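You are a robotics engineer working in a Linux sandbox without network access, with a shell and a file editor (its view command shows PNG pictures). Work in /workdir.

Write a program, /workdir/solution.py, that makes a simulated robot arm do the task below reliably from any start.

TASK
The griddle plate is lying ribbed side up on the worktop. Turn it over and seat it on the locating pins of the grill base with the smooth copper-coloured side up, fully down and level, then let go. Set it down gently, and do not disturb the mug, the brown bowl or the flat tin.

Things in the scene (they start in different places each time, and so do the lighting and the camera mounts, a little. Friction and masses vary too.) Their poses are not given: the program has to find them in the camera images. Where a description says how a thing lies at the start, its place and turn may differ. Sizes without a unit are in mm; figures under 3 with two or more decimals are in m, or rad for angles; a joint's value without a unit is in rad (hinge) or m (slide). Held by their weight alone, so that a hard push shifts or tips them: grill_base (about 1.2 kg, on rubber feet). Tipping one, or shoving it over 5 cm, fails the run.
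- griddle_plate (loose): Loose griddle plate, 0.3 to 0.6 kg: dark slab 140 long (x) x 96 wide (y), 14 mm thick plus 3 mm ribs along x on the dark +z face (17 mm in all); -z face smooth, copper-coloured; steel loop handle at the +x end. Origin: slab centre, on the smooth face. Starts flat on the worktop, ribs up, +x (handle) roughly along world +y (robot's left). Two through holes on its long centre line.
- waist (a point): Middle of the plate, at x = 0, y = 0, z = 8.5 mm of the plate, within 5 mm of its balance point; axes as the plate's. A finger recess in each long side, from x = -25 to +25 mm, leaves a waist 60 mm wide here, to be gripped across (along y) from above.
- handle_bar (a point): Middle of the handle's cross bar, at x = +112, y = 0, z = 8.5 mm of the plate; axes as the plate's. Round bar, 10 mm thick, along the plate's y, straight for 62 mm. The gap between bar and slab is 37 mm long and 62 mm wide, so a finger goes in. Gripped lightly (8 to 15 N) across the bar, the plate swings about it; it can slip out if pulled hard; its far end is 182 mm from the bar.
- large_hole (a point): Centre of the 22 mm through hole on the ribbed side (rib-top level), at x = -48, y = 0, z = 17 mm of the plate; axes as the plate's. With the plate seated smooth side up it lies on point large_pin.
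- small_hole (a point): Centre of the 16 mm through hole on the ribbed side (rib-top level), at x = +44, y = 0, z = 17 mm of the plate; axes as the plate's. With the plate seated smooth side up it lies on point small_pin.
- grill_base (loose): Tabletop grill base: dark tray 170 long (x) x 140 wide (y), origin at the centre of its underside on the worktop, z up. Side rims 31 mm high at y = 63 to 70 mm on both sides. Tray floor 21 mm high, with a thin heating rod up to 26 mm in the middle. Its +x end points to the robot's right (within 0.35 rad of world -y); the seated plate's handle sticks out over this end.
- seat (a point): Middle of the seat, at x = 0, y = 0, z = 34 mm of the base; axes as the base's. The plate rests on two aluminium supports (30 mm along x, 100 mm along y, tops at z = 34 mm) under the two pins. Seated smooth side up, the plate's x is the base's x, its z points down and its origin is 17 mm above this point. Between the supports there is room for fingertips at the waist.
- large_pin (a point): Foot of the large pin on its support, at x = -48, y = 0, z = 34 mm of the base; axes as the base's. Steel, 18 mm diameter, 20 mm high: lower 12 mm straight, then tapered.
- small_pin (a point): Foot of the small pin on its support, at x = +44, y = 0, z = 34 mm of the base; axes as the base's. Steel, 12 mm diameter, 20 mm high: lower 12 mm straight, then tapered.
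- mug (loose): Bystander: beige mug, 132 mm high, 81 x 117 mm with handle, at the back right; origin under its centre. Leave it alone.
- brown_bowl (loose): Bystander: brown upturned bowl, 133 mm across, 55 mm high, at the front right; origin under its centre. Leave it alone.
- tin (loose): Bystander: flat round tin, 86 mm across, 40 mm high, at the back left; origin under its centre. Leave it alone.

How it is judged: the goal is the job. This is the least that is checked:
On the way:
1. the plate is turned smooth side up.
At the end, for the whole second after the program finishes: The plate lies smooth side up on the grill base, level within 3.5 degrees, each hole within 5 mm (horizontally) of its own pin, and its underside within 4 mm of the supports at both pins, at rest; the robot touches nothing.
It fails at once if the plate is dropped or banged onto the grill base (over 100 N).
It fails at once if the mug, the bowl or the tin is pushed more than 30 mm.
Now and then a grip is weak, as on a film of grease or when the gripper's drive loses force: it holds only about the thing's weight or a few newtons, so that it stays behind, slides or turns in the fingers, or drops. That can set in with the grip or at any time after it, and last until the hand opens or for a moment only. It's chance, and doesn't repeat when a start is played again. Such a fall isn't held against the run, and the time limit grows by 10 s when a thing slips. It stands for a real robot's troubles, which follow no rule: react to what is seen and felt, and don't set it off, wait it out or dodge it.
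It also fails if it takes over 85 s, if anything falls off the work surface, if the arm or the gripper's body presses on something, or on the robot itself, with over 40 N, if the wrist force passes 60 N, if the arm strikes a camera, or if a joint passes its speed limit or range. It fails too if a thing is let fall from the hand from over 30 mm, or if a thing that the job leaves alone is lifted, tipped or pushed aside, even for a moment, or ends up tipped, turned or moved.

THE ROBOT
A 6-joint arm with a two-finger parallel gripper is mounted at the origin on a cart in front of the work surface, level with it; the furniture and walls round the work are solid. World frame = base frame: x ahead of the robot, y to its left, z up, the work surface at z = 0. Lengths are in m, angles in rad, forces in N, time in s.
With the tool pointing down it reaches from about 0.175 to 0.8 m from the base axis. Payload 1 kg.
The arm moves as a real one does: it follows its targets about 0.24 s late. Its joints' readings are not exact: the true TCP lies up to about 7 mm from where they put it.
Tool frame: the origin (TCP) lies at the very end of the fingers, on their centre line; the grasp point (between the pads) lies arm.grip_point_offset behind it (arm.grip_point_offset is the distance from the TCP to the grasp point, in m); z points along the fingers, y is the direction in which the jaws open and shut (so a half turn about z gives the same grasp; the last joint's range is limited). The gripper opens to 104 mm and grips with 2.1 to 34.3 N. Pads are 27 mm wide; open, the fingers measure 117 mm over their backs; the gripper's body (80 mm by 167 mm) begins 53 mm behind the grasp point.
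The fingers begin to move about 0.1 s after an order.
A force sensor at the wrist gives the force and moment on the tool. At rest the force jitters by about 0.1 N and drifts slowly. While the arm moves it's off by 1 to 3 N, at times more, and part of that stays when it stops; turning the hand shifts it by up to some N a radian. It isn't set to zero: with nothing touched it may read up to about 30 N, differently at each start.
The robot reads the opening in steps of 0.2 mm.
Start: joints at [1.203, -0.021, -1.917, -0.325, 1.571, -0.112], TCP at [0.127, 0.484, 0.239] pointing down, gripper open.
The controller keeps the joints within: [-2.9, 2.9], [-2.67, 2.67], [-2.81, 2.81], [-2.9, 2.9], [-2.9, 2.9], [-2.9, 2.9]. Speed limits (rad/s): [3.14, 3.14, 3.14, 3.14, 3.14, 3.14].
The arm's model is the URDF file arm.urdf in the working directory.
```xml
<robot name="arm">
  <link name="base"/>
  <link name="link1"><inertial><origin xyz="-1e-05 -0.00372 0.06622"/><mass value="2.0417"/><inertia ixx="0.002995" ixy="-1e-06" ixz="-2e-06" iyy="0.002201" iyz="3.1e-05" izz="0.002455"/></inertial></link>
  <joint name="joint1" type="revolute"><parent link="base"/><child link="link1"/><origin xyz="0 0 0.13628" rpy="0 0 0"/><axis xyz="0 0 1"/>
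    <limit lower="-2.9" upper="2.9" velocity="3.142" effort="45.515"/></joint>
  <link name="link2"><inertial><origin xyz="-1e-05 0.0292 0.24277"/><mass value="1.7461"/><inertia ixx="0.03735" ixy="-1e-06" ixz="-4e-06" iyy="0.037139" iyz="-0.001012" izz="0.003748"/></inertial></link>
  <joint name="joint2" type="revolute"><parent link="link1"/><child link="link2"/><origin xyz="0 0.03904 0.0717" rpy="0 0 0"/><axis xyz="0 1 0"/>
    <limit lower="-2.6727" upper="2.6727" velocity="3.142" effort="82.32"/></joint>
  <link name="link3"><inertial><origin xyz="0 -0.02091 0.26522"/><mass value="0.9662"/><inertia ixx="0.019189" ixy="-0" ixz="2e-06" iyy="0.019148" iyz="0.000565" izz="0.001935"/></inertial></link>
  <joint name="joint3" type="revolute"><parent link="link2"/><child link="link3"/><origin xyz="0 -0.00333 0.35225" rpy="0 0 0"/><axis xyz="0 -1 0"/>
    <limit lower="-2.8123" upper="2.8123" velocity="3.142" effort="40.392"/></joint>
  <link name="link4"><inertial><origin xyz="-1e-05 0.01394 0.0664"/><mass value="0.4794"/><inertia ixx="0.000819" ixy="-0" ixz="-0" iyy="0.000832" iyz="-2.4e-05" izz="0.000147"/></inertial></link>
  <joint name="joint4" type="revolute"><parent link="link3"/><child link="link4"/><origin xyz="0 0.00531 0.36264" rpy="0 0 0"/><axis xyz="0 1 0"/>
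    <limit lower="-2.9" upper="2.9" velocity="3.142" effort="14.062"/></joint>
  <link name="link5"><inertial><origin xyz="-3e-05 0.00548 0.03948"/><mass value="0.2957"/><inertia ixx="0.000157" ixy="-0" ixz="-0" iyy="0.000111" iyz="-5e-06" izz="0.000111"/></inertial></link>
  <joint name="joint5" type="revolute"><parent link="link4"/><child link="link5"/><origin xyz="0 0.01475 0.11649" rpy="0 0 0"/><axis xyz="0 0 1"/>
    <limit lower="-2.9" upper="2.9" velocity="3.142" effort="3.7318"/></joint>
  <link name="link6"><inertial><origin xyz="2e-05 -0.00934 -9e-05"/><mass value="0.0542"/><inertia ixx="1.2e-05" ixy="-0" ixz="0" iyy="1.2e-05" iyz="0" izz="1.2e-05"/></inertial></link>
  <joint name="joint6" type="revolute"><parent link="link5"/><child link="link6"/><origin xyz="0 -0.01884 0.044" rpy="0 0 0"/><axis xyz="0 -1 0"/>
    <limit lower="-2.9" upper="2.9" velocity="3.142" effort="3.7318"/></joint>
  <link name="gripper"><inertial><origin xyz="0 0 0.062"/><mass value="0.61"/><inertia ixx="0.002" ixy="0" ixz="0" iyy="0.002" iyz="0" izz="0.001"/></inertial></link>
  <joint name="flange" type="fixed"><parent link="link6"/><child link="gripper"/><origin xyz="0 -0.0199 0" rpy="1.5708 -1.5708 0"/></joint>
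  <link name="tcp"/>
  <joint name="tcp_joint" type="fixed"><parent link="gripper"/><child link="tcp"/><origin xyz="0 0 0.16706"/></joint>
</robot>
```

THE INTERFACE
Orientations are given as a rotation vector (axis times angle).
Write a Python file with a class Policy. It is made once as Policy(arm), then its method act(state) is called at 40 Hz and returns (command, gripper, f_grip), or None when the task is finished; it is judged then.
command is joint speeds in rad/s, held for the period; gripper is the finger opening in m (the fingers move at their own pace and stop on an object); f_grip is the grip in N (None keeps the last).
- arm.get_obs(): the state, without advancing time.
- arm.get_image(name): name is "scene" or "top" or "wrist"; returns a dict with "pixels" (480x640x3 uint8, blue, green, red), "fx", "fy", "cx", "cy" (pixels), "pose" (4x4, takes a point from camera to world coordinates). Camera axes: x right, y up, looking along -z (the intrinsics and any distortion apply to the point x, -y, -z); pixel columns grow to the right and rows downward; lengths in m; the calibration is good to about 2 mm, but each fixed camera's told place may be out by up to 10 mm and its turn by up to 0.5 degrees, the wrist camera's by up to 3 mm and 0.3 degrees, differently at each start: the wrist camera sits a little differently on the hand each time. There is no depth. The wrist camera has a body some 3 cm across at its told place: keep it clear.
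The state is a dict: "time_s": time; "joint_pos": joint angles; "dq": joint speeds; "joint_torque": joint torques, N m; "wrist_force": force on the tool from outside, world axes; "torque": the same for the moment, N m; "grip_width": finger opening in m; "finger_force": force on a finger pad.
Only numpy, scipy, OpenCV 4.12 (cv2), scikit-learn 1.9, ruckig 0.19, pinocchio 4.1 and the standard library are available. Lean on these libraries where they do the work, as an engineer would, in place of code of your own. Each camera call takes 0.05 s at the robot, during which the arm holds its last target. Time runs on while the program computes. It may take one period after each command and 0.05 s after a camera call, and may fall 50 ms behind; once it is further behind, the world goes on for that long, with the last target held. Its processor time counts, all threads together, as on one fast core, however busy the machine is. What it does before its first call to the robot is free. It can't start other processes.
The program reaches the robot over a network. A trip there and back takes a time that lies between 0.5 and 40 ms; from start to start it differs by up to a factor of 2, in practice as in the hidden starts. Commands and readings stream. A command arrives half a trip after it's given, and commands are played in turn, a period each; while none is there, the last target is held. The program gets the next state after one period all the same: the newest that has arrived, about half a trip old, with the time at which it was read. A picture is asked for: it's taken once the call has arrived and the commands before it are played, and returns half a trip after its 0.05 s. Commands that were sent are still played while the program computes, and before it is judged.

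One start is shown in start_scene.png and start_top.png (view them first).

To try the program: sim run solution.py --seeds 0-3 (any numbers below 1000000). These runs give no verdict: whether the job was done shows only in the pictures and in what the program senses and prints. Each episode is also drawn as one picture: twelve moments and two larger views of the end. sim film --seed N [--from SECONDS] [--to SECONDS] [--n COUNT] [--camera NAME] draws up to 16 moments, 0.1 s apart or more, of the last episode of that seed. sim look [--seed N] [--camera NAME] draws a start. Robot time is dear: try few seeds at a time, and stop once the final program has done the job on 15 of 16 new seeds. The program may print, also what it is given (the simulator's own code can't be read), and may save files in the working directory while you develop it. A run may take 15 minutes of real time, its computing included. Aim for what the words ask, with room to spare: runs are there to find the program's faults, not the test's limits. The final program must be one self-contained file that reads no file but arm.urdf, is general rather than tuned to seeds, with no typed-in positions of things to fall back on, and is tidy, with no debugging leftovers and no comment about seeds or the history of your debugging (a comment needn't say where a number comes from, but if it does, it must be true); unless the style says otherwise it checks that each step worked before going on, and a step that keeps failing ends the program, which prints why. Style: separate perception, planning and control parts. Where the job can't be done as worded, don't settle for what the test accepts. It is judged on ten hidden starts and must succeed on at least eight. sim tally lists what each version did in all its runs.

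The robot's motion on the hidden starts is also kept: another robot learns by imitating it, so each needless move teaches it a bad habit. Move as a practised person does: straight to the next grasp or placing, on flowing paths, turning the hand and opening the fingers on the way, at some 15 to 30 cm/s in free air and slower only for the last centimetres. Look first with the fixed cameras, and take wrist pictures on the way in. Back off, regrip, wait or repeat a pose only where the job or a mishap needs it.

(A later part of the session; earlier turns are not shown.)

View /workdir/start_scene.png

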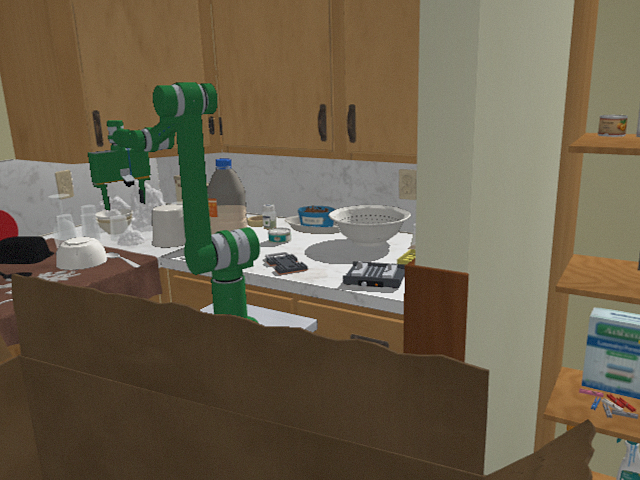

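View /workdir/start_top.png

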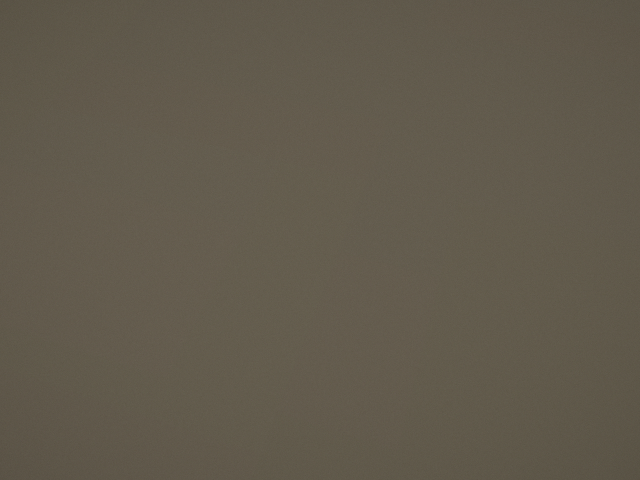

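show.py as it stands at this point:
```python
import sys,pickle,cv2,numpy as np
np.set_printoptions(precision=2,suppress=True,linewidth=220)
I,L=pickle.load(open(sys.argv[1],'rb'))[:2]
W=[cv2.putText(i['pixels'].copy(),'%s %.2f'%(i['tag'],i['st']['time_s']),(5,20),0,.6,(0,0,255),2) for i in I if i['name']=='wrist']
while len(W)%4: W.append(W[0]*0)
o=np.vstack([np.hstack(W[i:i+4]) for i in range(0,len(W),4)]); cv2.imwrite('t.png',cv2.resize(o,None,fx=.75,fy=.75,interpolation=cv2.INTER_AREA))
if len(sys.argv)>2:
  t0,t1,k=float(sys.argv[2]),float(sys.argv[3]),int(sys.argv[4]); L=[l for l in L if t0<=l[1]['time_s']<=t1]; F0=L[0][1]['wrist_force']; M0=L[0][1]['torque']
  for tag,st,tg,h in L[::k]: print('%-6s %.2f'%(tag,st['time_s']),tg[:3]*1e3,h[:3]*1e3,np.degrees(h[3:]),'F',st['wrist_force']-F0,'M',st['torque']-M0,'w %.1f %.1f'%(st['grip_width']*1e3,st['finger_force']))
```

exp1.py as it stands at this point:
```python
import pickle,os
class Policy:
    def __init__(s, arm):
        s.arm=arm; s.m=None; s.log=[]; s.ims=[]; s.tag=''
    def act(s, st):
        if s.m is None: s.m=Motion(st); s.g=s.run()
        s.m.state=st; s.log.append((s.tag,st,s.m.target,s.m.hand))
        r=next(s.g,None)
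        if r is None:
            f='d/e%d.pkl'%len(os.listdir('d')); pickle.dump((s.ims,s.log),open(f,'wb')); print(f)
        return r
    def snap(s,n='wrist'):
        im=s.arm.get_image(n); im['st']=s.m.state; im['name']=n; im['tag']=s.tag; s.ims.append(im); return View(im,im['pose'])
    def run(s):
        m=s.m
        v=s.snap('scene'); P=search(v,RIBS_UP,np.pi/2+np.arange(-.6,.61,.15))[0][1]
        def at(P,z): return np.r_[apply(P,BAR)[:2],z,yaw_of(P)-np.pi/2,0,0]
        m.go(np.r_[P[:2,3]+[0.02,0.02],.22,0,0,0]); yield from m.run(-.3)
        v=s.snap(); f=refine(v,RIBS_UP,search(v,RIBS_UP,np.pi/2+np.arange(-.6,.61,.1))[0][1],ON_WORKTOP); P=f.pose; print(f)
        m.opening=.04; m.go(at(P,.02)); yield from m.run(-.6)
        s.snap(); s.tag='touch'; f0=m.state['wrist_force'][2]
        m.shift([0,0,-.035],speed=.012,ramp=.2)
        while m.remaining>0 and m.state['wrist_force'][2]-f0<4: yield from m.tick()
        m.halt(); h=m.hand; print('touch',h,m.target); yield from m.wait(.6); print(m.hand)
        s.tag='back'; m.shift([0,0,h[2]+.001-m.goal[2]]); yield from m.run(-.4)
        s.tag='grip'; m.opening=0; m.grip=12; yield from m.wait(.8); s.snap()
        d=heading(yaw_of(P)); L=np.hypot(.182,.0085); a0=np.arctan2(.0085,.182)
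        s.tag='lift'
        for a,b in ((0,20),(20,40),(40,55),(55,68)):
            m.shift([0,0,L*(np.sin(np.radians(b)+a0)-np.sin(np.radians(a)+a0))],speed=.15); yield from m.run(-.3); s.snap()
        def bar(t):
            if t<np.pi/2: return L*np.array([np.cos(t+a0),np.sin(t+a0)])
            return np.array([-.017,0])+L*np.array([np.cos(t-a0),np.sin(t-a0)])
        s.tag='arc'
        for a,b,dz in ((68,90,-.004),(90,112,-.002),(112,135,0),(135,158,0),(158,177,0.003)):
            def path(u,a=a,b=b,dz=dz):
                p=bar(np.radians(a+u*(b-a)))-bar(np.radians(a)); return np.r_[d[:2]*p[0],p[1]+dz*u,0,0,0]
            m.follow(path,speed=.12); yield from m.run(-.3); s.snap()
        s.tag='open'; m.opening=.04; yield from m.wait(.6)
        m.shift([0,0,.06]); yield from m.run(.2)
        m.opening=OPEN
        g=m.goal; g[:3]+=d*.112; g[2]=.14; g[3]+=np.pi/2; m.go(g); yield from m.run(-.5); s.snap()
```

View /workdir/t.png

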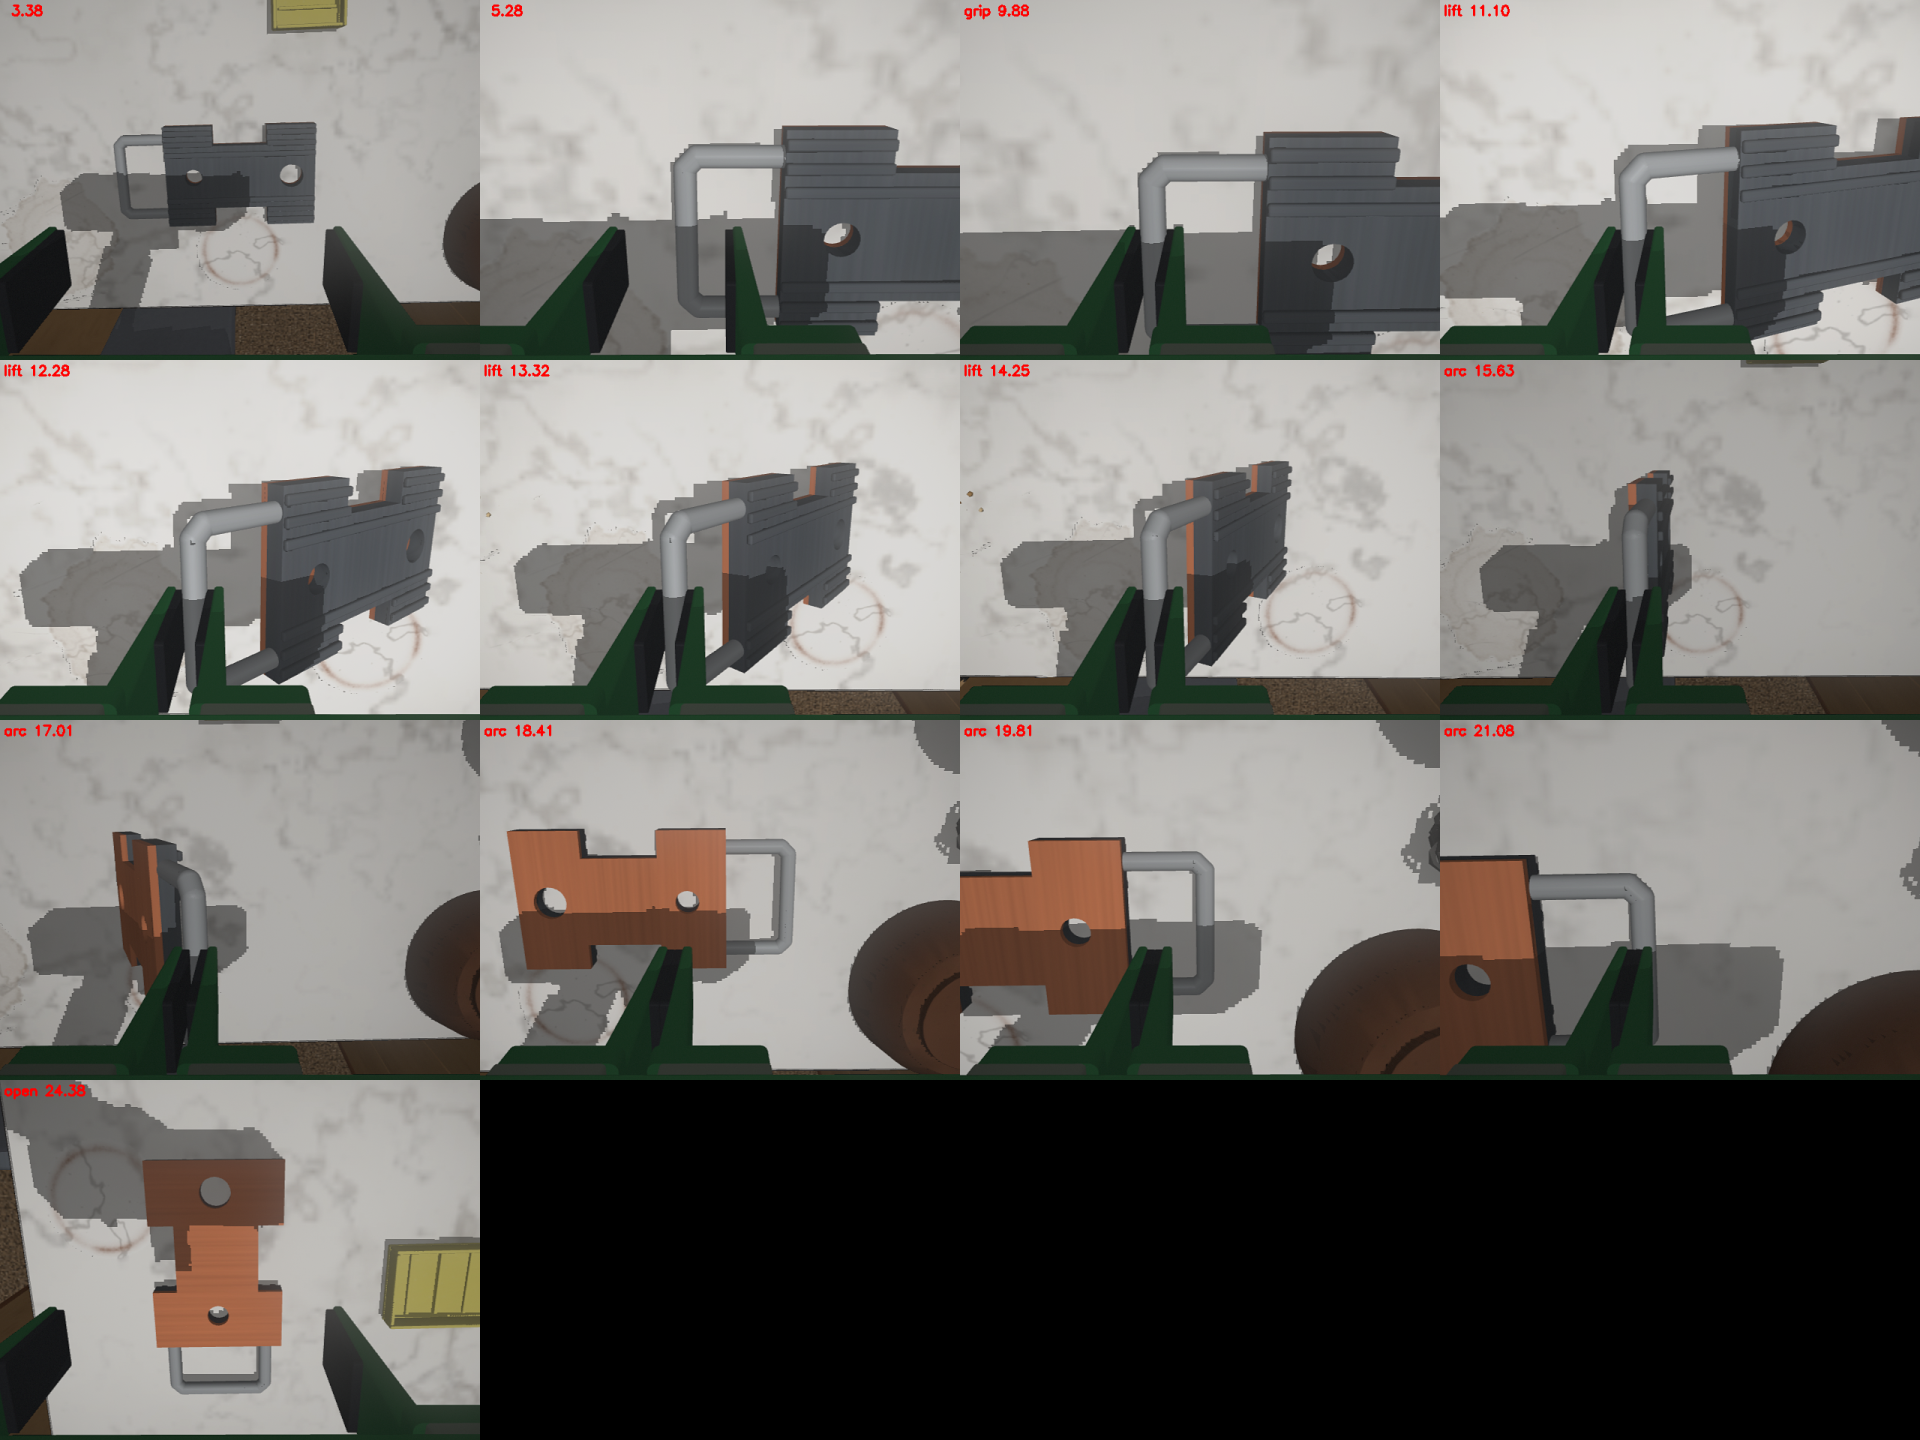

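```bash
cd /workdir; python3 - <<'E'
s=open('exp1.py').read()
s=s[:s.index("        m.opening=.04; m.go(at(P,.02))")]
s=s.replace("P=search(v,RIBS_UP,np.pi/2+np.arange(-.6,.61,.15))[0][1]","P=search(v,RIBS_UP,np.pi/2+np.arange(-.6,.61,.15))[0][1]; B=refine(v,BASE,search(v,BASE,-np.pi/2+np.arange(-.4,.41,.1))[0][1],ON_WORKTOP).pose; P0=P").replace("print(f)\n        return","XX").replace("P=f.pose; print(f)","P=f.pose; print(P[:3,3]); B[:3,3]+=P[:3,3]-P0[:3,3]").replace("XX","print(f)\n        return")
s+='''
        from scipy.interpolate import PchipInterpolator as PI
        m.opening=.036; m.go(at(P,.03)); yield from m.run(.3)
        m.go(at(P,P[2,3]+.005),speed=.08); yield from m.run(.1)
        s.tag='touch'
        m.shift([0,0,-.015],speed=.015,ramp=.2); H=[m.target]*11
        while m.remaining>0 and m.state['finger_force']<.3: yield from m.tick(); H.append(m.target)
        m.halt(); h=m.hand; print('touch',h,H[-10]); m.go(H[-10]+[0,0,.0005,0,0,0],ramp=.05,speed=.1); zt=h[2]
        s.tag='grip'; m.opening=0; m.grip=12; yield from m.wait(.55); s.snap()
        d=heading(yaw_of(P)); L=np.hypot(.182,.0085); a0=np.arctan2(.0085,.182)
        th=[0,30,65,90,115,150,180]
        roll=PI(th,[0,24,40,18,-8,-6,0]); depth=PI(th,[7.5,7,5.5,11,15,11,7.5]); drag=PI([0,68,180],[0,.204,.204])
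        def pt(t):
            a=np.radians(t); r=np.radians(roll(t))
            b=L*np.array([np.cos(a+a0),np.sin(a+a0)]) if t<90 else np.array([-.017,0])+L*np.array([np.cos(a-a0),np.sin(a-a0)])
            b=b+[drag(t),0]+depth(t)*MM*np.array([np.sin(r),-np.cos(r)])
            return np.r_[d[:2]*b[0],b[1],0,0,r]
        s.tag='flip'; p0=pt(0); k=m.follow(lambda u:pt(179*u)-p0,speed=.16,ramp=.6)
        for u in (.25,.4,.5,.62,.75,.9):
            while k.progress<u: yield from m.tick()
            s.snap()
        yield from m.run(-.25); s.snap()
        s.tag='open'; m.opening=.036; yield from m.wait(.3)
        m.shift([0,0,.11]); yield from m.wait(.4)
        m.opening=.084
        C=frame(rot_z(yaw_of(P)+np.pi),P[:3,3]+d*.047)
        side=0 if B[1,3]<P[1,3] else np.pi
        def over(C,z): return np.r_[C[:2,3],z,wrap(yaw_of(C)+side),0,0]
        m.go(over(C,.11)); yield from m.run(-.2); v=s.snap()
        f=refine(v,COPPER_UP,C,ON_WORKTOP,.025); print(C[:3,3],f.pose[:3,3],yaw_of(C),yaw_of(f.pose),f.matched); C=f.pose
        m.go(over(C,zt+.002),speed=.15); yield from m.run(-.2)
        s.tag='grip2'; m.opening=.0; m.grip=30; yield from m.wait(.6); s.snap()
        s.tag='carry'; m.shift([0,0,.085]); yield from m.wait(.35)
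        k=m.go(over(B,zt+.087),speed=.22)
        for u in (.4,.55,.7,.85):
            while k.progress<u: yield from m.tick()
            s.snap()
        yield from m.run(); s.snap(); yield from m.wait(.6); s.snap()
        m.go(over(B,zt+.062)); yield from m.run(-.5); s.snap()
'''
open('exp2.py','w').write(s)
E
cat src/[a-d]_*.py exp2.py > probe.py; sim run probe.py --seeds 0;python3 show.py d/e4.pkl 4.5 25 5
```

View /workdir/t.png

```text
seed 0: ran (21.24 s, 0.07 s of it while the program computed)
  peaks (forces smoothed over 0.04 s; joint_speed as a share of its limit): {'wrist_N': 15.32, 'joint_speed': 0.45}
  printed:
    [ 0.53794774  0.20523175 -0.00374951]
    touch [ 0.58747041  0.30664364 -0.00410871 -0.44328793 -0.00595647  0.00400569] [ 0.58595445  0.30641944 -0.00624951 -0.44297364  0.          0.        ]
    [ 0.55809326  0.24769536 -0.00374951] [ 0.55962217  0.25101686 -0.00420947] -2.013769968858762 -2.0083191286858937 0.9899328859060402
    d/e4.pkl
seed 0 drawn, picture: /workdir/pics/film_5_0.png
1 run
touch  4.50 [585.95 306.42   1.16] [587.43 306.23   9.62] [-25.35  -0.35   0.17] F [0. 0. 0.] M [0. 0. 0.] w 36.1 0.0
touch  4.62 [585.95 306.42  -0.25] [587.51 306.29   5.72] [-25.39  -0.34   0.19] F [-0.01 -0.4   0.29] M [0.02 0.   0.01] w 36.1 0.0
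touch  4.75 [585.95 306.42  -2.12] [587.55 306.37   3.44] [-25.4   -0.34   0.22] F [-0.42 -0.55  0.79] M [ 0.01 -0.    0.  ] w 36.1 0.0
touch  4.88 [585.95 306.42  -4.  ] [587.54 306.4    1.46] [-25.41  -0.34   0.22] F [-0.24 -0.48  0.25] M [ 0. -0. -0.] w 36.1 0.0
touch  5.00 [585.95 306.42  -5.87] [587.45 306.51  -0.49] [-25.4   -0.33   0.22] F [-0.04 -0.25  0.35] M [-0.    0.01  0.01] w 36.1 0.0
touch  5.12 [585.95 306.42  -7.75] [587.39 306.57  -2.42] [-25.39  -0.32   0.22] F [-1.08 -0.18 -0.01] M [-0.   -0.01  0.01] w 36.1 0.0
touch  5.25 [585.95 306.42  -9.62] [587.47 306.64  -4.11] [-25.4   -0.34   0.23] F [-2.53 -1.56  4.07] M [-0.21  0.46 -0.02] w 36.1 1.9
grip   5.38 [585.95 306.42  -5.75] [588.37 306.74  -4.12] [-25.38  -0.54   0.28] F [-2.14 -1.68  5.22] M [-0.44  0.42 -0.  ] w 34.0 2.4
grip   5.50 [585.95 306.42  -5.75] [589.57 304.71  -4.09] [-25.38  -0.49   0.34] F [-0.87 -1.06  2.34] M [-0.13 -0.01  0.03] w 9.5 12.4
grip   5.62 [585.95 306.42  -5.75] [589.49 304.76  -4.09] [-25.43  -0.52   0.28] F [ 1.56 -0.93  2.68] M [-0.16 -0.33  0.05] w 9.5 12.4
grip   5.75 [585.95 306.42  -5.75] [589.31 304.85  -4.1 ] [-25.44  -0.53   0.21] F [ 2.19 -2.    3.51] M [-0.27 -0.4   0.08] w 9.5 12.4
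flip   5.92 [586.02 306.56  -5.63] [588.63 305.37  -4.1 ] [-25.4   -0.46   0.14] F [ 1.83 -2.52  3.31] M [-0.43 -0.31  0.15] w 9.5 12.2
flip   6.05 [587.24 309.13  -3.42] [587.98 306.29  -4.08] [-25.38  -0.35   0.2 ] F [ 1.19 -2.23  2.55] M [-0.38 -0.28  0.14] w 9.5 12.2
flip   6.17 [591.42 317.93   4.25] [587.07 308.11  -4.05] [-25.35  -0.12   0.47] F [ 0.14 -1.72  1.04] M [-0.28 -0.15  0.14] w 9.5 12.1
flip   6.30 [599.05 334.03  18.8 ] [587.4  313.17  -1.83] [-25.36   0.09   1.6 ] F [-1.39 -2.16 -0.86] M [-0.27 -0.    0.01] w 9.5 12.0
flip   6.42 [608.12 353.14  37.18] [592.44 323.61   7.4 ] [-25.66   0.08   4.35] F [-2.11 -1.3  -2.44] M [-0.29  0.07 -0.02] w 9.5 12.0
flip   6.55 [616.58 370.97  56.01] [600.33 339.14  22.12] [-25.69   0.04   8.44] F [-2.53 -2.49 -1.84] M [-0.32  0.09 -0.02] w 9.5 12.0
flip   6.67 [623.72 386.02  74.06] [608.43 356.32  38.86] [-25.7    0.08  13.01] F [ 0.14 -1.11 -0.81] M [-0.36  0.13 -0.04] w 9.5 12.0
flip   6.80 [629.34 397.86  91.11] [616.24 372.72  57.15] [-25.68   0.06  17.56] F [-0.87 -1.25 -2.09] M [-0.45  0.18 -0.05] w 9.5 12.0
flip   6.92 [633.25 406.1  107.07] [622.94 386.92  75.29] [-25.52  -0.    21.78] F [-1.91  0.19  0.07] M [-0.53  0.24 -0.06] w 9.5 12.0
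flip   7.05 [635.26 410.34 121.71] [627.81 398.48  91.92] [-25.34  -0.05  25.73] F [-0.12 -1.18 -0.54] M [-0.61  0.29 -0.05] w 9.5 12.0
flip   7.22 [635.19 410.2  134.76] [631.73 409.42 112.32] [-25.21  -0.04  30.76] F [-0.03  0.34 -1.79] M [-0.75  0.35 -0.08] w 9.5 12.0
flip   7.35 [632.89 405.35 146.  ] [632.86 412.47 124.81] [-25.14  -0.1   33.76] F [ 0.74 -0.2  -0.72] M [-0.82  0.41 -0.07] w 9.5 12.0
flip   7.47 [628.2  395.47 155.22] [631.66 411.69 136.02] [-25.06  -0.08  36.41] F [-0.5   0.75 -1.76] M [-0.87  0.43 -0.09] w 9.5 12.0
flip   7.60 [621.09 380.49 161.99] [628.51 406.33 146.58] [-25.02  -0.06  38.41] F [-0.41  0.88 -2.55] M [-0.86  0.5  -0.07] w 9.5 12.0
flip   7.78 [613.09 363.62 165.68] [623.87 387.79 158.82] [-25.54  -0.01  38.66] F [-0.61  0.49 -1.85] M [-0.89  0.51 -0.06] w 9.5 12.0
flip   7.90 [604.79 346.12 166.66] [619.21 375.1  164.01] [-25.64   0.    36.66] F [-0.4   1.75 -0.2 ] M [-0.71  0.47 -0.04] w 9.5 12.0
flip   8.03 [596.18 327.97 165.53] [612.27 363.33 167.86] [-25.49  -0.15  32.34] F [-0.1   0.86 -1.35] M [-0.51  0.29 -0.06] w 9.5 12.0
flip   8.20 [587.37 309.39 163.9 ] [602.5  342.93 171.78] [-25.5   -0.18  24.86] F [-1.66  2.    4.21] M [ 0.03  0.15 -0.  ] w 9.5 12.0
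flip   8.32 [578.28 290.24 160.77] [595.79 328.6  172.03] [-25.52  -0.22  19.59] F [-1.05 -0.95  6.82] M [0.19 0.22 0.06] w 9.5 12.0
flip   8.45 [569.2  271.1  155.95] [588.62 312.99 170.96] [-25.5  -0.3  13.1] F [-4.05  1.31  8.87] M [0.41 0.35 0.1 ] w 9.5 12.0
flip   8.63 [560.59 252.95 149.69] [577.88 286.55 167.92] [-25.41  -0.77   2.72] F [-2.97 -2.29 10.95] M [0.12 0.6  0.05] w 9.5 12.0
flip   8.76 [552.79 236.5  142.02] [570.83 270.61 164.28] [-25.36  -0.95  -2.25] F [-2.05 -0.39 12.2 ] M [-0.17  0.71  0.03] w 9.5 12.0
flip   8.88 [545.48 221.1  132.87] [564.44 254.87 159.38] [-25.22  -1.24  -4.97] F [-5.34 -2.25 12.62] M [-0.45  0.89  0.01] w 9.5 12.0
flip   9.01 [538.68 206.78 122.2 ] [557.99 237.34 152.08] [-25.28  -1.32  -6.15] F [-6.11 -3.75 15.64] M [-0.77  1.18  0.01] w 9.8 12.0
flip   9.18 [532.47 193.68 110.02] [546.5  214.4  133.31] [-25.5   -0.75  -6.8 ] F [-2.68 -3.36  4.25] M [-0.33  0.33  0.02] w 9.5 12.0
flip   9.31 [526.9  181.94  96.36] [540.4  203.03 122.55] [-25.49  -0.6   -6.72] F [-2.18 -2.65  2.13] M [-0.16  0.18  0.03] w 9.5 12.0
flip   9.43 [522.03 171.68  81.24] [534.88 192.05 110.8 ] [-25.47  -0.53  -6.41] F [-1.66 -0.71  2.97] M [-0.09  0.14  0.05] w 9.5 12.0
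flip   9.56 [517.93 163.03  64.87] [529.63 182.1   98.04] [-25.46  -0.46  -5.79] F [-0.53 -0.84  0.55] M [0.07 0.03 0.06] w 9.5 12.0
flip   9.68 [514.65 156.13  47.55] [525.1  172.61  83.31] [-25.44  -0.47  -5.16] F [-0.46 -1.19  1.16] M [0.06 0.06 0.07] w 9.5 12.0
flip   9.86 [512.26 151.08  29.66] [519.84 162.11  62.03] [-25.43  -0.42  -4.14] F [-2.02 -1.03  0.25] M [0.06 0.07 0.08] w 9.5 12.0
flip   9.98 [510.86 148.13  13.48] [517.55 156.44  47.54] [-25.4   -0.51  -3.29] F [-3.02  0.39 -0.67] M [0.01 0.1  0.11] w 9.5 12.0
flip   10.11 [510.31 146.96   2.53] [515.49 152.25  31.77] [-25.4   -0.48  -2.19] F [-0.7  -1.26 -0.56] M [0.01 0.08 0.11] w 9.5 12.0
flip   10.23 [510.17 146.67  -1.92] [513.99 149.6   18.09] [-25.41  -0.44  -1.16] F [-2.72  0.57 -0.28] M [0.   0.06 0.11] w 9.5 12.0
flip   10.36 [510.15 146.63  -2.69] [513.19 148.39   9.05] [-25.4   -0.42  -0.41] F [-1.03 -1.15 -0.62] M [0.02 0.05 0.09] w 9.5 12.0
flip   10.48 [510.15 146.63  -2.69] [512.57 148.     3.75] [-25.39  -0.38  -0.05] F [-0.17 -0.07 -0.31] M [ 0.06 -0.02  0.09] w 9.5 12.0
flip   10.61 [510.15 146.63  -2.69] [512.03 148.02   1.16] [-25.32  -0.4   -0.03] F [-0.49 -0.61 -0.48] M [ 0.03 -0.06  0.05] w 9.5 12.0
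open   10.78 [510.15 146.63  -2.69] [511.71 148.06  -0.21] [-25.28  -0.39  -0.02] F [-0.54 -0.37 -0.2 ] M [ 0.06 -0.1   0.02] w 9.5 12.0
open   10.91 [510.15 146.63  -2.69] [511.82 147.39  -0.44] [-25.28  -0.49  -0.16] F [ 0.23 -0.09  0.52] M [ 0.03 -0.    0.01] w 30.6 0.0
open   11.03 [510.15 146.63  -2.58] [511.74 146.88  -0.74] [-25.33  -0.44  -0.15] F [-0.13 -0.19  0.48] M [0.03 0.   0.01] w 35.6 0.0
open   11.16 [510.15 146.63   2.25] [511.7  146.62  -0.87] [-25.37  -0.41  -0.14] F [-0.51  0.09  0.3 ] M [ 0.01 -0.01  0.01] w 35.9 0.0
open   11.28 [510.15 146.63  21.07] [510.89 146.26  -0.05] [-25.39  -0.23  -0.24] F [-0.83 -0.15 -0.16] M [ 0.02 -0.    0.  ] w 36.1 0.0
open   11.41 [510.15 146.63  51.01] [510.77 145.59  10.  ] [-25.47  -0.18  -0.26] F [ 0.49 -1.46 -1.56] M [ 0.01 -0.01  0.01] w 36.1 0.0
open   11.53 [510.59 147.56  81.41] [510.65 144.38  29.68] [-25.59  -0.11  -0.31] F [-0.58 -1.   -0.85] M [ 0.03 -0.01  0.01] w 42.2 0.0
open   11.66 [512.83 152.29 101.61] [511.77 145.08  56.12] [-26.06  -0.11  -0.14] F [ 0.16 -1.38  1.69] M [0.02 0.   0.01] w 73.8 0.0
open   11.78 [517.11 161.3  107.5 ] [513.75 146.5   80.63] [-28.4   -0.28  -0.17] F [ 0.14 -2.03  1.15] M [ 0.01 -0.01  0.01] w 83.3 0.0
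open   11.91 [522.05 171.72 107.98] [516.31 152.07  96.24] [-33.53  -0.3   -0.11] F [ 0.82 -0.89  1.68] M [0.01 0.02 0.04] w 84.0 0.0
open   12.03 [527.01 182.18 108.25] [519.76 160.21 103.92] [-40.92  -0.27  -0.05] F [-1.25 -2.29 -0.71] M [0.02 0.06 0.03] w 84.0 0.0
open   12.16 [531.97 192.63 108.53] [524.44 169.82 108.04] [-49.45  -0.29   0.1 ] F [-0.52 -0.95 -0.93] M [0.03 0.07 0.06] w 84.0 0.0
open   12.28 [536.93 203.09 108.81] [529.15 179.9  109.41] [-58.47  -0.23   0.16] F [-1.21 -0.68 -0.32] M [0.05 0.09 0.06] w 84.0 0.0
open   12.41 [541.89 213.54 109.09] [534.07 190.2  110.08] [-67.67  -0.17   0.21] F [-2.87 -0.4  -0.07] M [0.08 0.12 0.08] w 84.0 0.0
open   12.53 [546.85 224.   109.37] [539.06 200.58 110.51] [-76.94  -0.1    0.25] F [-2.49  0.9   1.34] M [0.12 0.14 0.08] w 84.0 0.0
open   12.66 [551.77 234.37 109.65] [544.07 211.   110.86] [-86.24  -0.04   0.29] F [-2.55 -2.75  0.72] M [0.13 0.14 0.09] w 84.0 0.0
open   12.78 [555.85 242.97 109.87] [549.06 221.37 111.18] [-95.51   0.03   0.32] F [-4.6  -1.58  0.65] M [0.16 0.14 0.1 ] w 84.0 0.0
open   12.91 [557.78 247.04 109.98] [553.49 231.23 111.46] [-104.12    0.1     0.33] F [-3.34 -2.18 -0.56] M [0.18 0.16 0.09] w 84.0 0.0
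open   13.03 [558.09 247.7  110.  ] [556.08 239.82 111.67] [-110.11    0.15    0.33] F [-3.39 -2.35  0.87] M [0.23 0.15 0.09] w 84.0 0.0
open   13.16 [558.09 247.7  110.  ] [557.53 244.15 111.74] [-113.37    0.2     0.3 ] F [-3.47 -1.78  0.71] M [0.23 0.16 0.1 ] w 84.0 0.0
open   13.33 [558.09 247.7  109.94] [558.69 246.31 111.79] [-114.98    0.2     0.32] F [-4.12 -1.88  0.21] M [0.22 0.16 0.1 ] w 84.0 0.0
open   13.46 [558.13 247.77 107.35] [559.08 247.06 111.71] [-115.28    0.2     0.33] F [-4.36 -1.5   0.6 ] M [0.22 0.18 0.09] w 84.0 0.0
open   13.58 [558.27 248.08  97.09] [559.27 247.5  110.44] [-115.37    0.18    0.32] F [-4.25 -1.71  0.37] M [0.21 0.17 0.1 ] w 84.0 0.0
open   13.71 [558.5  248.58  80.01] [560.72 248.31 106.3 ] [-115.37    0.34    0.48] F [-4.49 -1.82  0.63] M [0.23 0.17 0.08] w 84.0 0.0
open   13.83 [558.76 249.14  61.28] [560.63 248.63  94.24] [-115.34    0.28    0.42] F [-5.15 -2.68  0.54] M [0.23 0.17 0.1 ] w 84.0 0.0
open   13.96 [559.01 249.69  42.54] [560.48 248.99  77.88] [-115.31    0.22    0.35] F [-6.12 -2.18  1.88] M [0.23 0.17 0.09] w 84.0 0.0
open   14.08 [559.27 250.25  23.87] [560.71 249.52  60.19] [-115.27    0.2     0.34] F [-4.32 -1.08  2.22] M [0.24 0.15 0.1 ] w 84.0 0.0
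open   14.21 [559.49 250.72   7.8 ] [560.97 250.05  41.91] [-115.23    0.19    0.33] F [-3.26 -1.62  0.74] M [0.23 0.15 0.09] w 84.0 0.0
open   14.33 [559.6  250.97  -0.52] [561.02 250.5   24.48] [-115.19    0.16    0.3 ] F [-3.92 -1.52  0.99] M [0.23 0.16 0.1 ] w 84.0 0.0
open   14.46 [559.62 251.02  -2.1 ] [560.92 250.79  11.33] [-115.14    0.15    0.29] F [-3.98 -1.93 -0.23] M [0.21 0.17 0.09] w 84.0 0.0
open   14.58 [559.62 251.02  -2.11] [561.01 251.     4.37] [-115.11    0.18    0.31] F [-3.69 -1.6  -0.5 ] M [0.23 0.17 0.1 ] w 84.0 0.0
grip2  14.71 [559.62 251.02  -2.11] [561.1  251.11   1.53] [-115.09    0.2     0.34] F [-3.96 -1.7   0.14] M [0.23 0.16 0.1 ] w 84.0 0.0
grip2  14.83 [559.62 251.02  -2.11] [561.14 251.16   0.45] [-115.08    0.21    0.35] F [-4.33 -1.69  0.01] M [0.23 0.17 0.09] w 77.9 0.0
grip2  14.96 [559.62 251.02  -2.11] [561.02 251.36   0.08] [-115.09    0.26    0.29] F [-5.48 -2.18  1.72] M [0.13 0.45 0.06] w 59.9 30.0
grip2  15.08 [559.62 251.02  -2.11] [561.02 251.37   0.07] [-115.09    0.26    0.3 ] F [-6.61 -2.64  3.06] M [0.06 0.68 0.05] w 59.9 30.0
grip2  15.21 [559.62 251.02  -2.11] [561.06 251.39   0.07] [-115.08    0.28    0.3 ] F [-6.87 -3.1   3.76] M [0.04 0.78 0.07] w 59.9 30.0
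carry  15.38 [559.62 251.02  -1.99] [561.11 251.41   0.06] [-115.08    0.29    0.31] F [-7.45 -3.3   4.95] M [0.03 0.92 0.06] w 59.9 30.0
carry  15.51 [559.62 251.02   2.83] [561.11 251.41   0.06] [-115.08    0.28    0.32] F [-7.39 -3.38  5.17] M [0.04 0.97 0.05] w 59.9 30.0
carry  15.63 [559.62 251.02  20.79] [560.49 250.97   0.17] [-114.91    0.09    0.23] F [-2.72 -1.87 -1.81] M [ 0.31 -0.07  0.1 ] w 59.9 30.0
carry  15.76 [559.55 250.72  46.9 ] [558.6  250.01   7.16] [-114.93   -0.2    -0.09] F [-2.52 -1.66 -3.82] M [0.25 0.14 0.1 ] w 59.9 30.0
carry  15.88 [558.28 245.38  70.39] [558.76 249.54  25.95] [-115.     -0.16   -0.04] F [-2.7  -1.4  -3.47] M [0.26 0.14 0.1 ] w 59.9 30.0
carry  16.01 [554.18 228.24  81.51] [558.28 248.68  48.45] [-114.67   -0.07    0.05] F [-5.03 -1.4  -1.41] M [0.25 0.16 0.1 ] w 59.9 30.0
carry  16.13 [548.12 202.87  82.89] [557.8  240.4   68.23] [-113.88    0.2     0.29] F [-3.01 -1.11 -2.91] M [0.32 0.12 0.09] w 59.9 30.0
carry  16.26 [541.72 176.13  82.89] [553.51 222.33  77.5 ] [-112.34    0.15    0.27] F [-3.25 -2.22 -3.2 ] M [0.28 0.16 0.09] w 59.9 30.0
carry  16.38 [535.33 149.38  82.89] [547.68 198.79  80.8 ] [-110.37    0.03    0.17] F [-5.14 -2.9  -2.78] M [0.26 0.14 0.09] w 59.9 30.0
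carry  16.51 [528.94 122.63  82.89] [541.75 173.16  82.19] [-108.18    0.      0.15] F [-3.26 -0.73 -1.61] M [0.24 0.14 0.1 ] w 59.9 30.0
carry  16.63 [522.54  95.89  82.89] [535.57 146.76  82.69] [-105.9    -0.02    0.14] F [-2.84 -1.28 -2.99] M [0.24 0.15 0.1 ] w 59.9 30.0
carry  16.81 [516.15  69.14  82.89] [527.57 109.7   82.88] [-102.83   -0.04    0.13] F [-2.84 -1.36 -1.51] M [0.22 0.15 0.1 ] w 59.9 30.0
carry  16.93 [509.76  42.39  82.89] [522.17  87.68  83.01] [-101.05   -0.08    0.16] F [-1.77 -3.19 -3.23] M [0.2  0.15 0.09] w 59.9 30.0
carry  17.11 [503.37  15.65  82.89] [513.99  54.8   83.01] [-97.84  -0.27   0.16] F [-3.14 -1.45 -0.15] M [0.15 0.16 0.1 ] w 59.9 30.0
carry  17.23 [496.97 -11.1   82.89] [508.99  32.96  83.09] [-96.32  -0.05   0.14] F [-2.23 -1.98 -2.95] M [0.32 0.15 0.1 ] w 59.9 30.0
carry  17.41 [490.58 -37.85  82.89] [500.93   0.95  83.07] [-92.99  -0.22   0.12] F [-3.43 -1.94 -4.09] M [0.17 0.17 0.14] w 59.9 30.0
carry  17.53 [484.19 -64.59  82.89] [495.83 -21.63  83.12] [-91.59  -0.1    0.13] F [-2.06 -0.11 -5.24] M [0.28 0.14 0.09] w 59.9 30.0
carry  17.71 [477.8  -91.34  82.89] [488.09 -52.73  83.09] [-88.35  -0.17   0.1 ] F [-4.98 -1.99 -2.93] M [0.16 0.15 0.1 ] w 59.9 30.0
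carry  17.83 [ 471.64 -117.08   82.89] [482.47 -76.82  83.13] [-86.87  -0.3    0.05] F [-2.01 -1.43 -2.24] M [0.17 0.15 0.08] w 59.9 30.0
carry  17.96 [ 467.27 -135.4    82.89] [477.55 -96.72  83.1 ] [-84.73  -0.18   0.08] F [-3.73  0.44 -0.92] M [0.14 0.15 0.08] w 59.9 30.0
carry  18.08 [ 465.76 -141.69   82.89] [ 472.51 -117.58   83.12] [-82.75  -0.17   0.08] F [-1.96 -1.06 -2.92] M [0.15 0.13 0.09] w 59.9 30.0
carry  18.26 [ 465.65 -142.16   82.89] [ 467.3  -136.65   83.15] [-81.44  -0.34  -0.02] F [-2.71 -2.41 -2.98] M [0.13 0.16 0.08] w 59.9 30.0
carry  18.38 [ 465.65 -142.16   82.89] [ 466.26 -140.69   83.24] [-80.98  -0.28   0.05] F [-1.69 -1.83 -2.04] M [0.13 0.14 0.08] w 59.9 30.0
carry  18.51 [ 465.65 -142.16   82.89] [ 466.1  -141.79   83.46] [-80.79  -0.2    0.14] F [-2.35 -1.83 -2.48] M [0.14 0.15 0.08] w 59.9 30.0
carry  18.63 [ 465.65 -142.16   82.89] [ 466.22 -141.8    83.63] [-80.7   -0.13   0.22] F [-2.22 -1.86 -2.87] M [0.14 0.15 0.09] w 59.9 30.0
carry  18.76 [ 465.65 -142.16   82.89] [ 466.18 -142.07   83.73] [-80.68  -0.16   0.22] F [-2.35 -1.78 -2.45] M [0.15 0.15 0.07] w 59.9 30.0
carry  18.93 [ 465.65 -142.16   82.5 ] [ 466.41 -142.55   84.09] [-80.69  -0.22   0.25] F [-2.03 -1.8  -2.87] M [0.14 0.15 0.09] w 59.9 30.0
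carry  19.06 [ 465.65 -142.16   76.12] [ 466.63 -142.79   84.32] [-80.7   -0.27   0.29] F [-2.38 -2.08 -2.57] M [0.15 0.17 0.09] w 59.9 30.0
carry  19.18 [ 465.65 -142.16   64.66] [ 467.96 -143.31   83.16] [-80.69  -0.42   0.51] F [-3.1  -1.91 -1.84] M [0.17 0.18 0.09] w 59.9 30.0
carry  19.31 [ 465.65 -142.16   58.28] [ 468.29 -143.24   75.79] [-80.67  -0.42   0.5 ] F [-3.26 -2.19 -2.69] M [0.16 0.16 0.09] w 59.9 30.0
carry  19.43 [ 465.65 -142.16   57.89] [ 467.25 -142.91   66.93] [-80.68  -0.31   0.32] F [-2.6  -1.51 -2.93] M [0.16 0.15 0.1 ] w 59.9 30.0
carry  19.56 [ 465.65 -142.16   57.89] [ 466.94 -143.01   62.41] [-80.7   -0.29   0.28] F [-1.88 -1.99 -2.74] M [0.17 0.14 0.08] w 59.9 30.0
carry  19.68 [ 465.65 -142.16   57.89] [ 466.87 -143.15   60.67] [-80.72  -0.3    0.29] F [-2.31 -1.39 -2.75] M [0.17 0.15 0.09] w 59.9 30.0
carry  19.81 [ 465.65 -142.16   57.89] [ 466.83 -143.14   59.98] [-80.72  -0.3    0.29] F [-1.97 -1.72 -2.58] M [0.15 0.15 0.08] w 59.9 30.0
```

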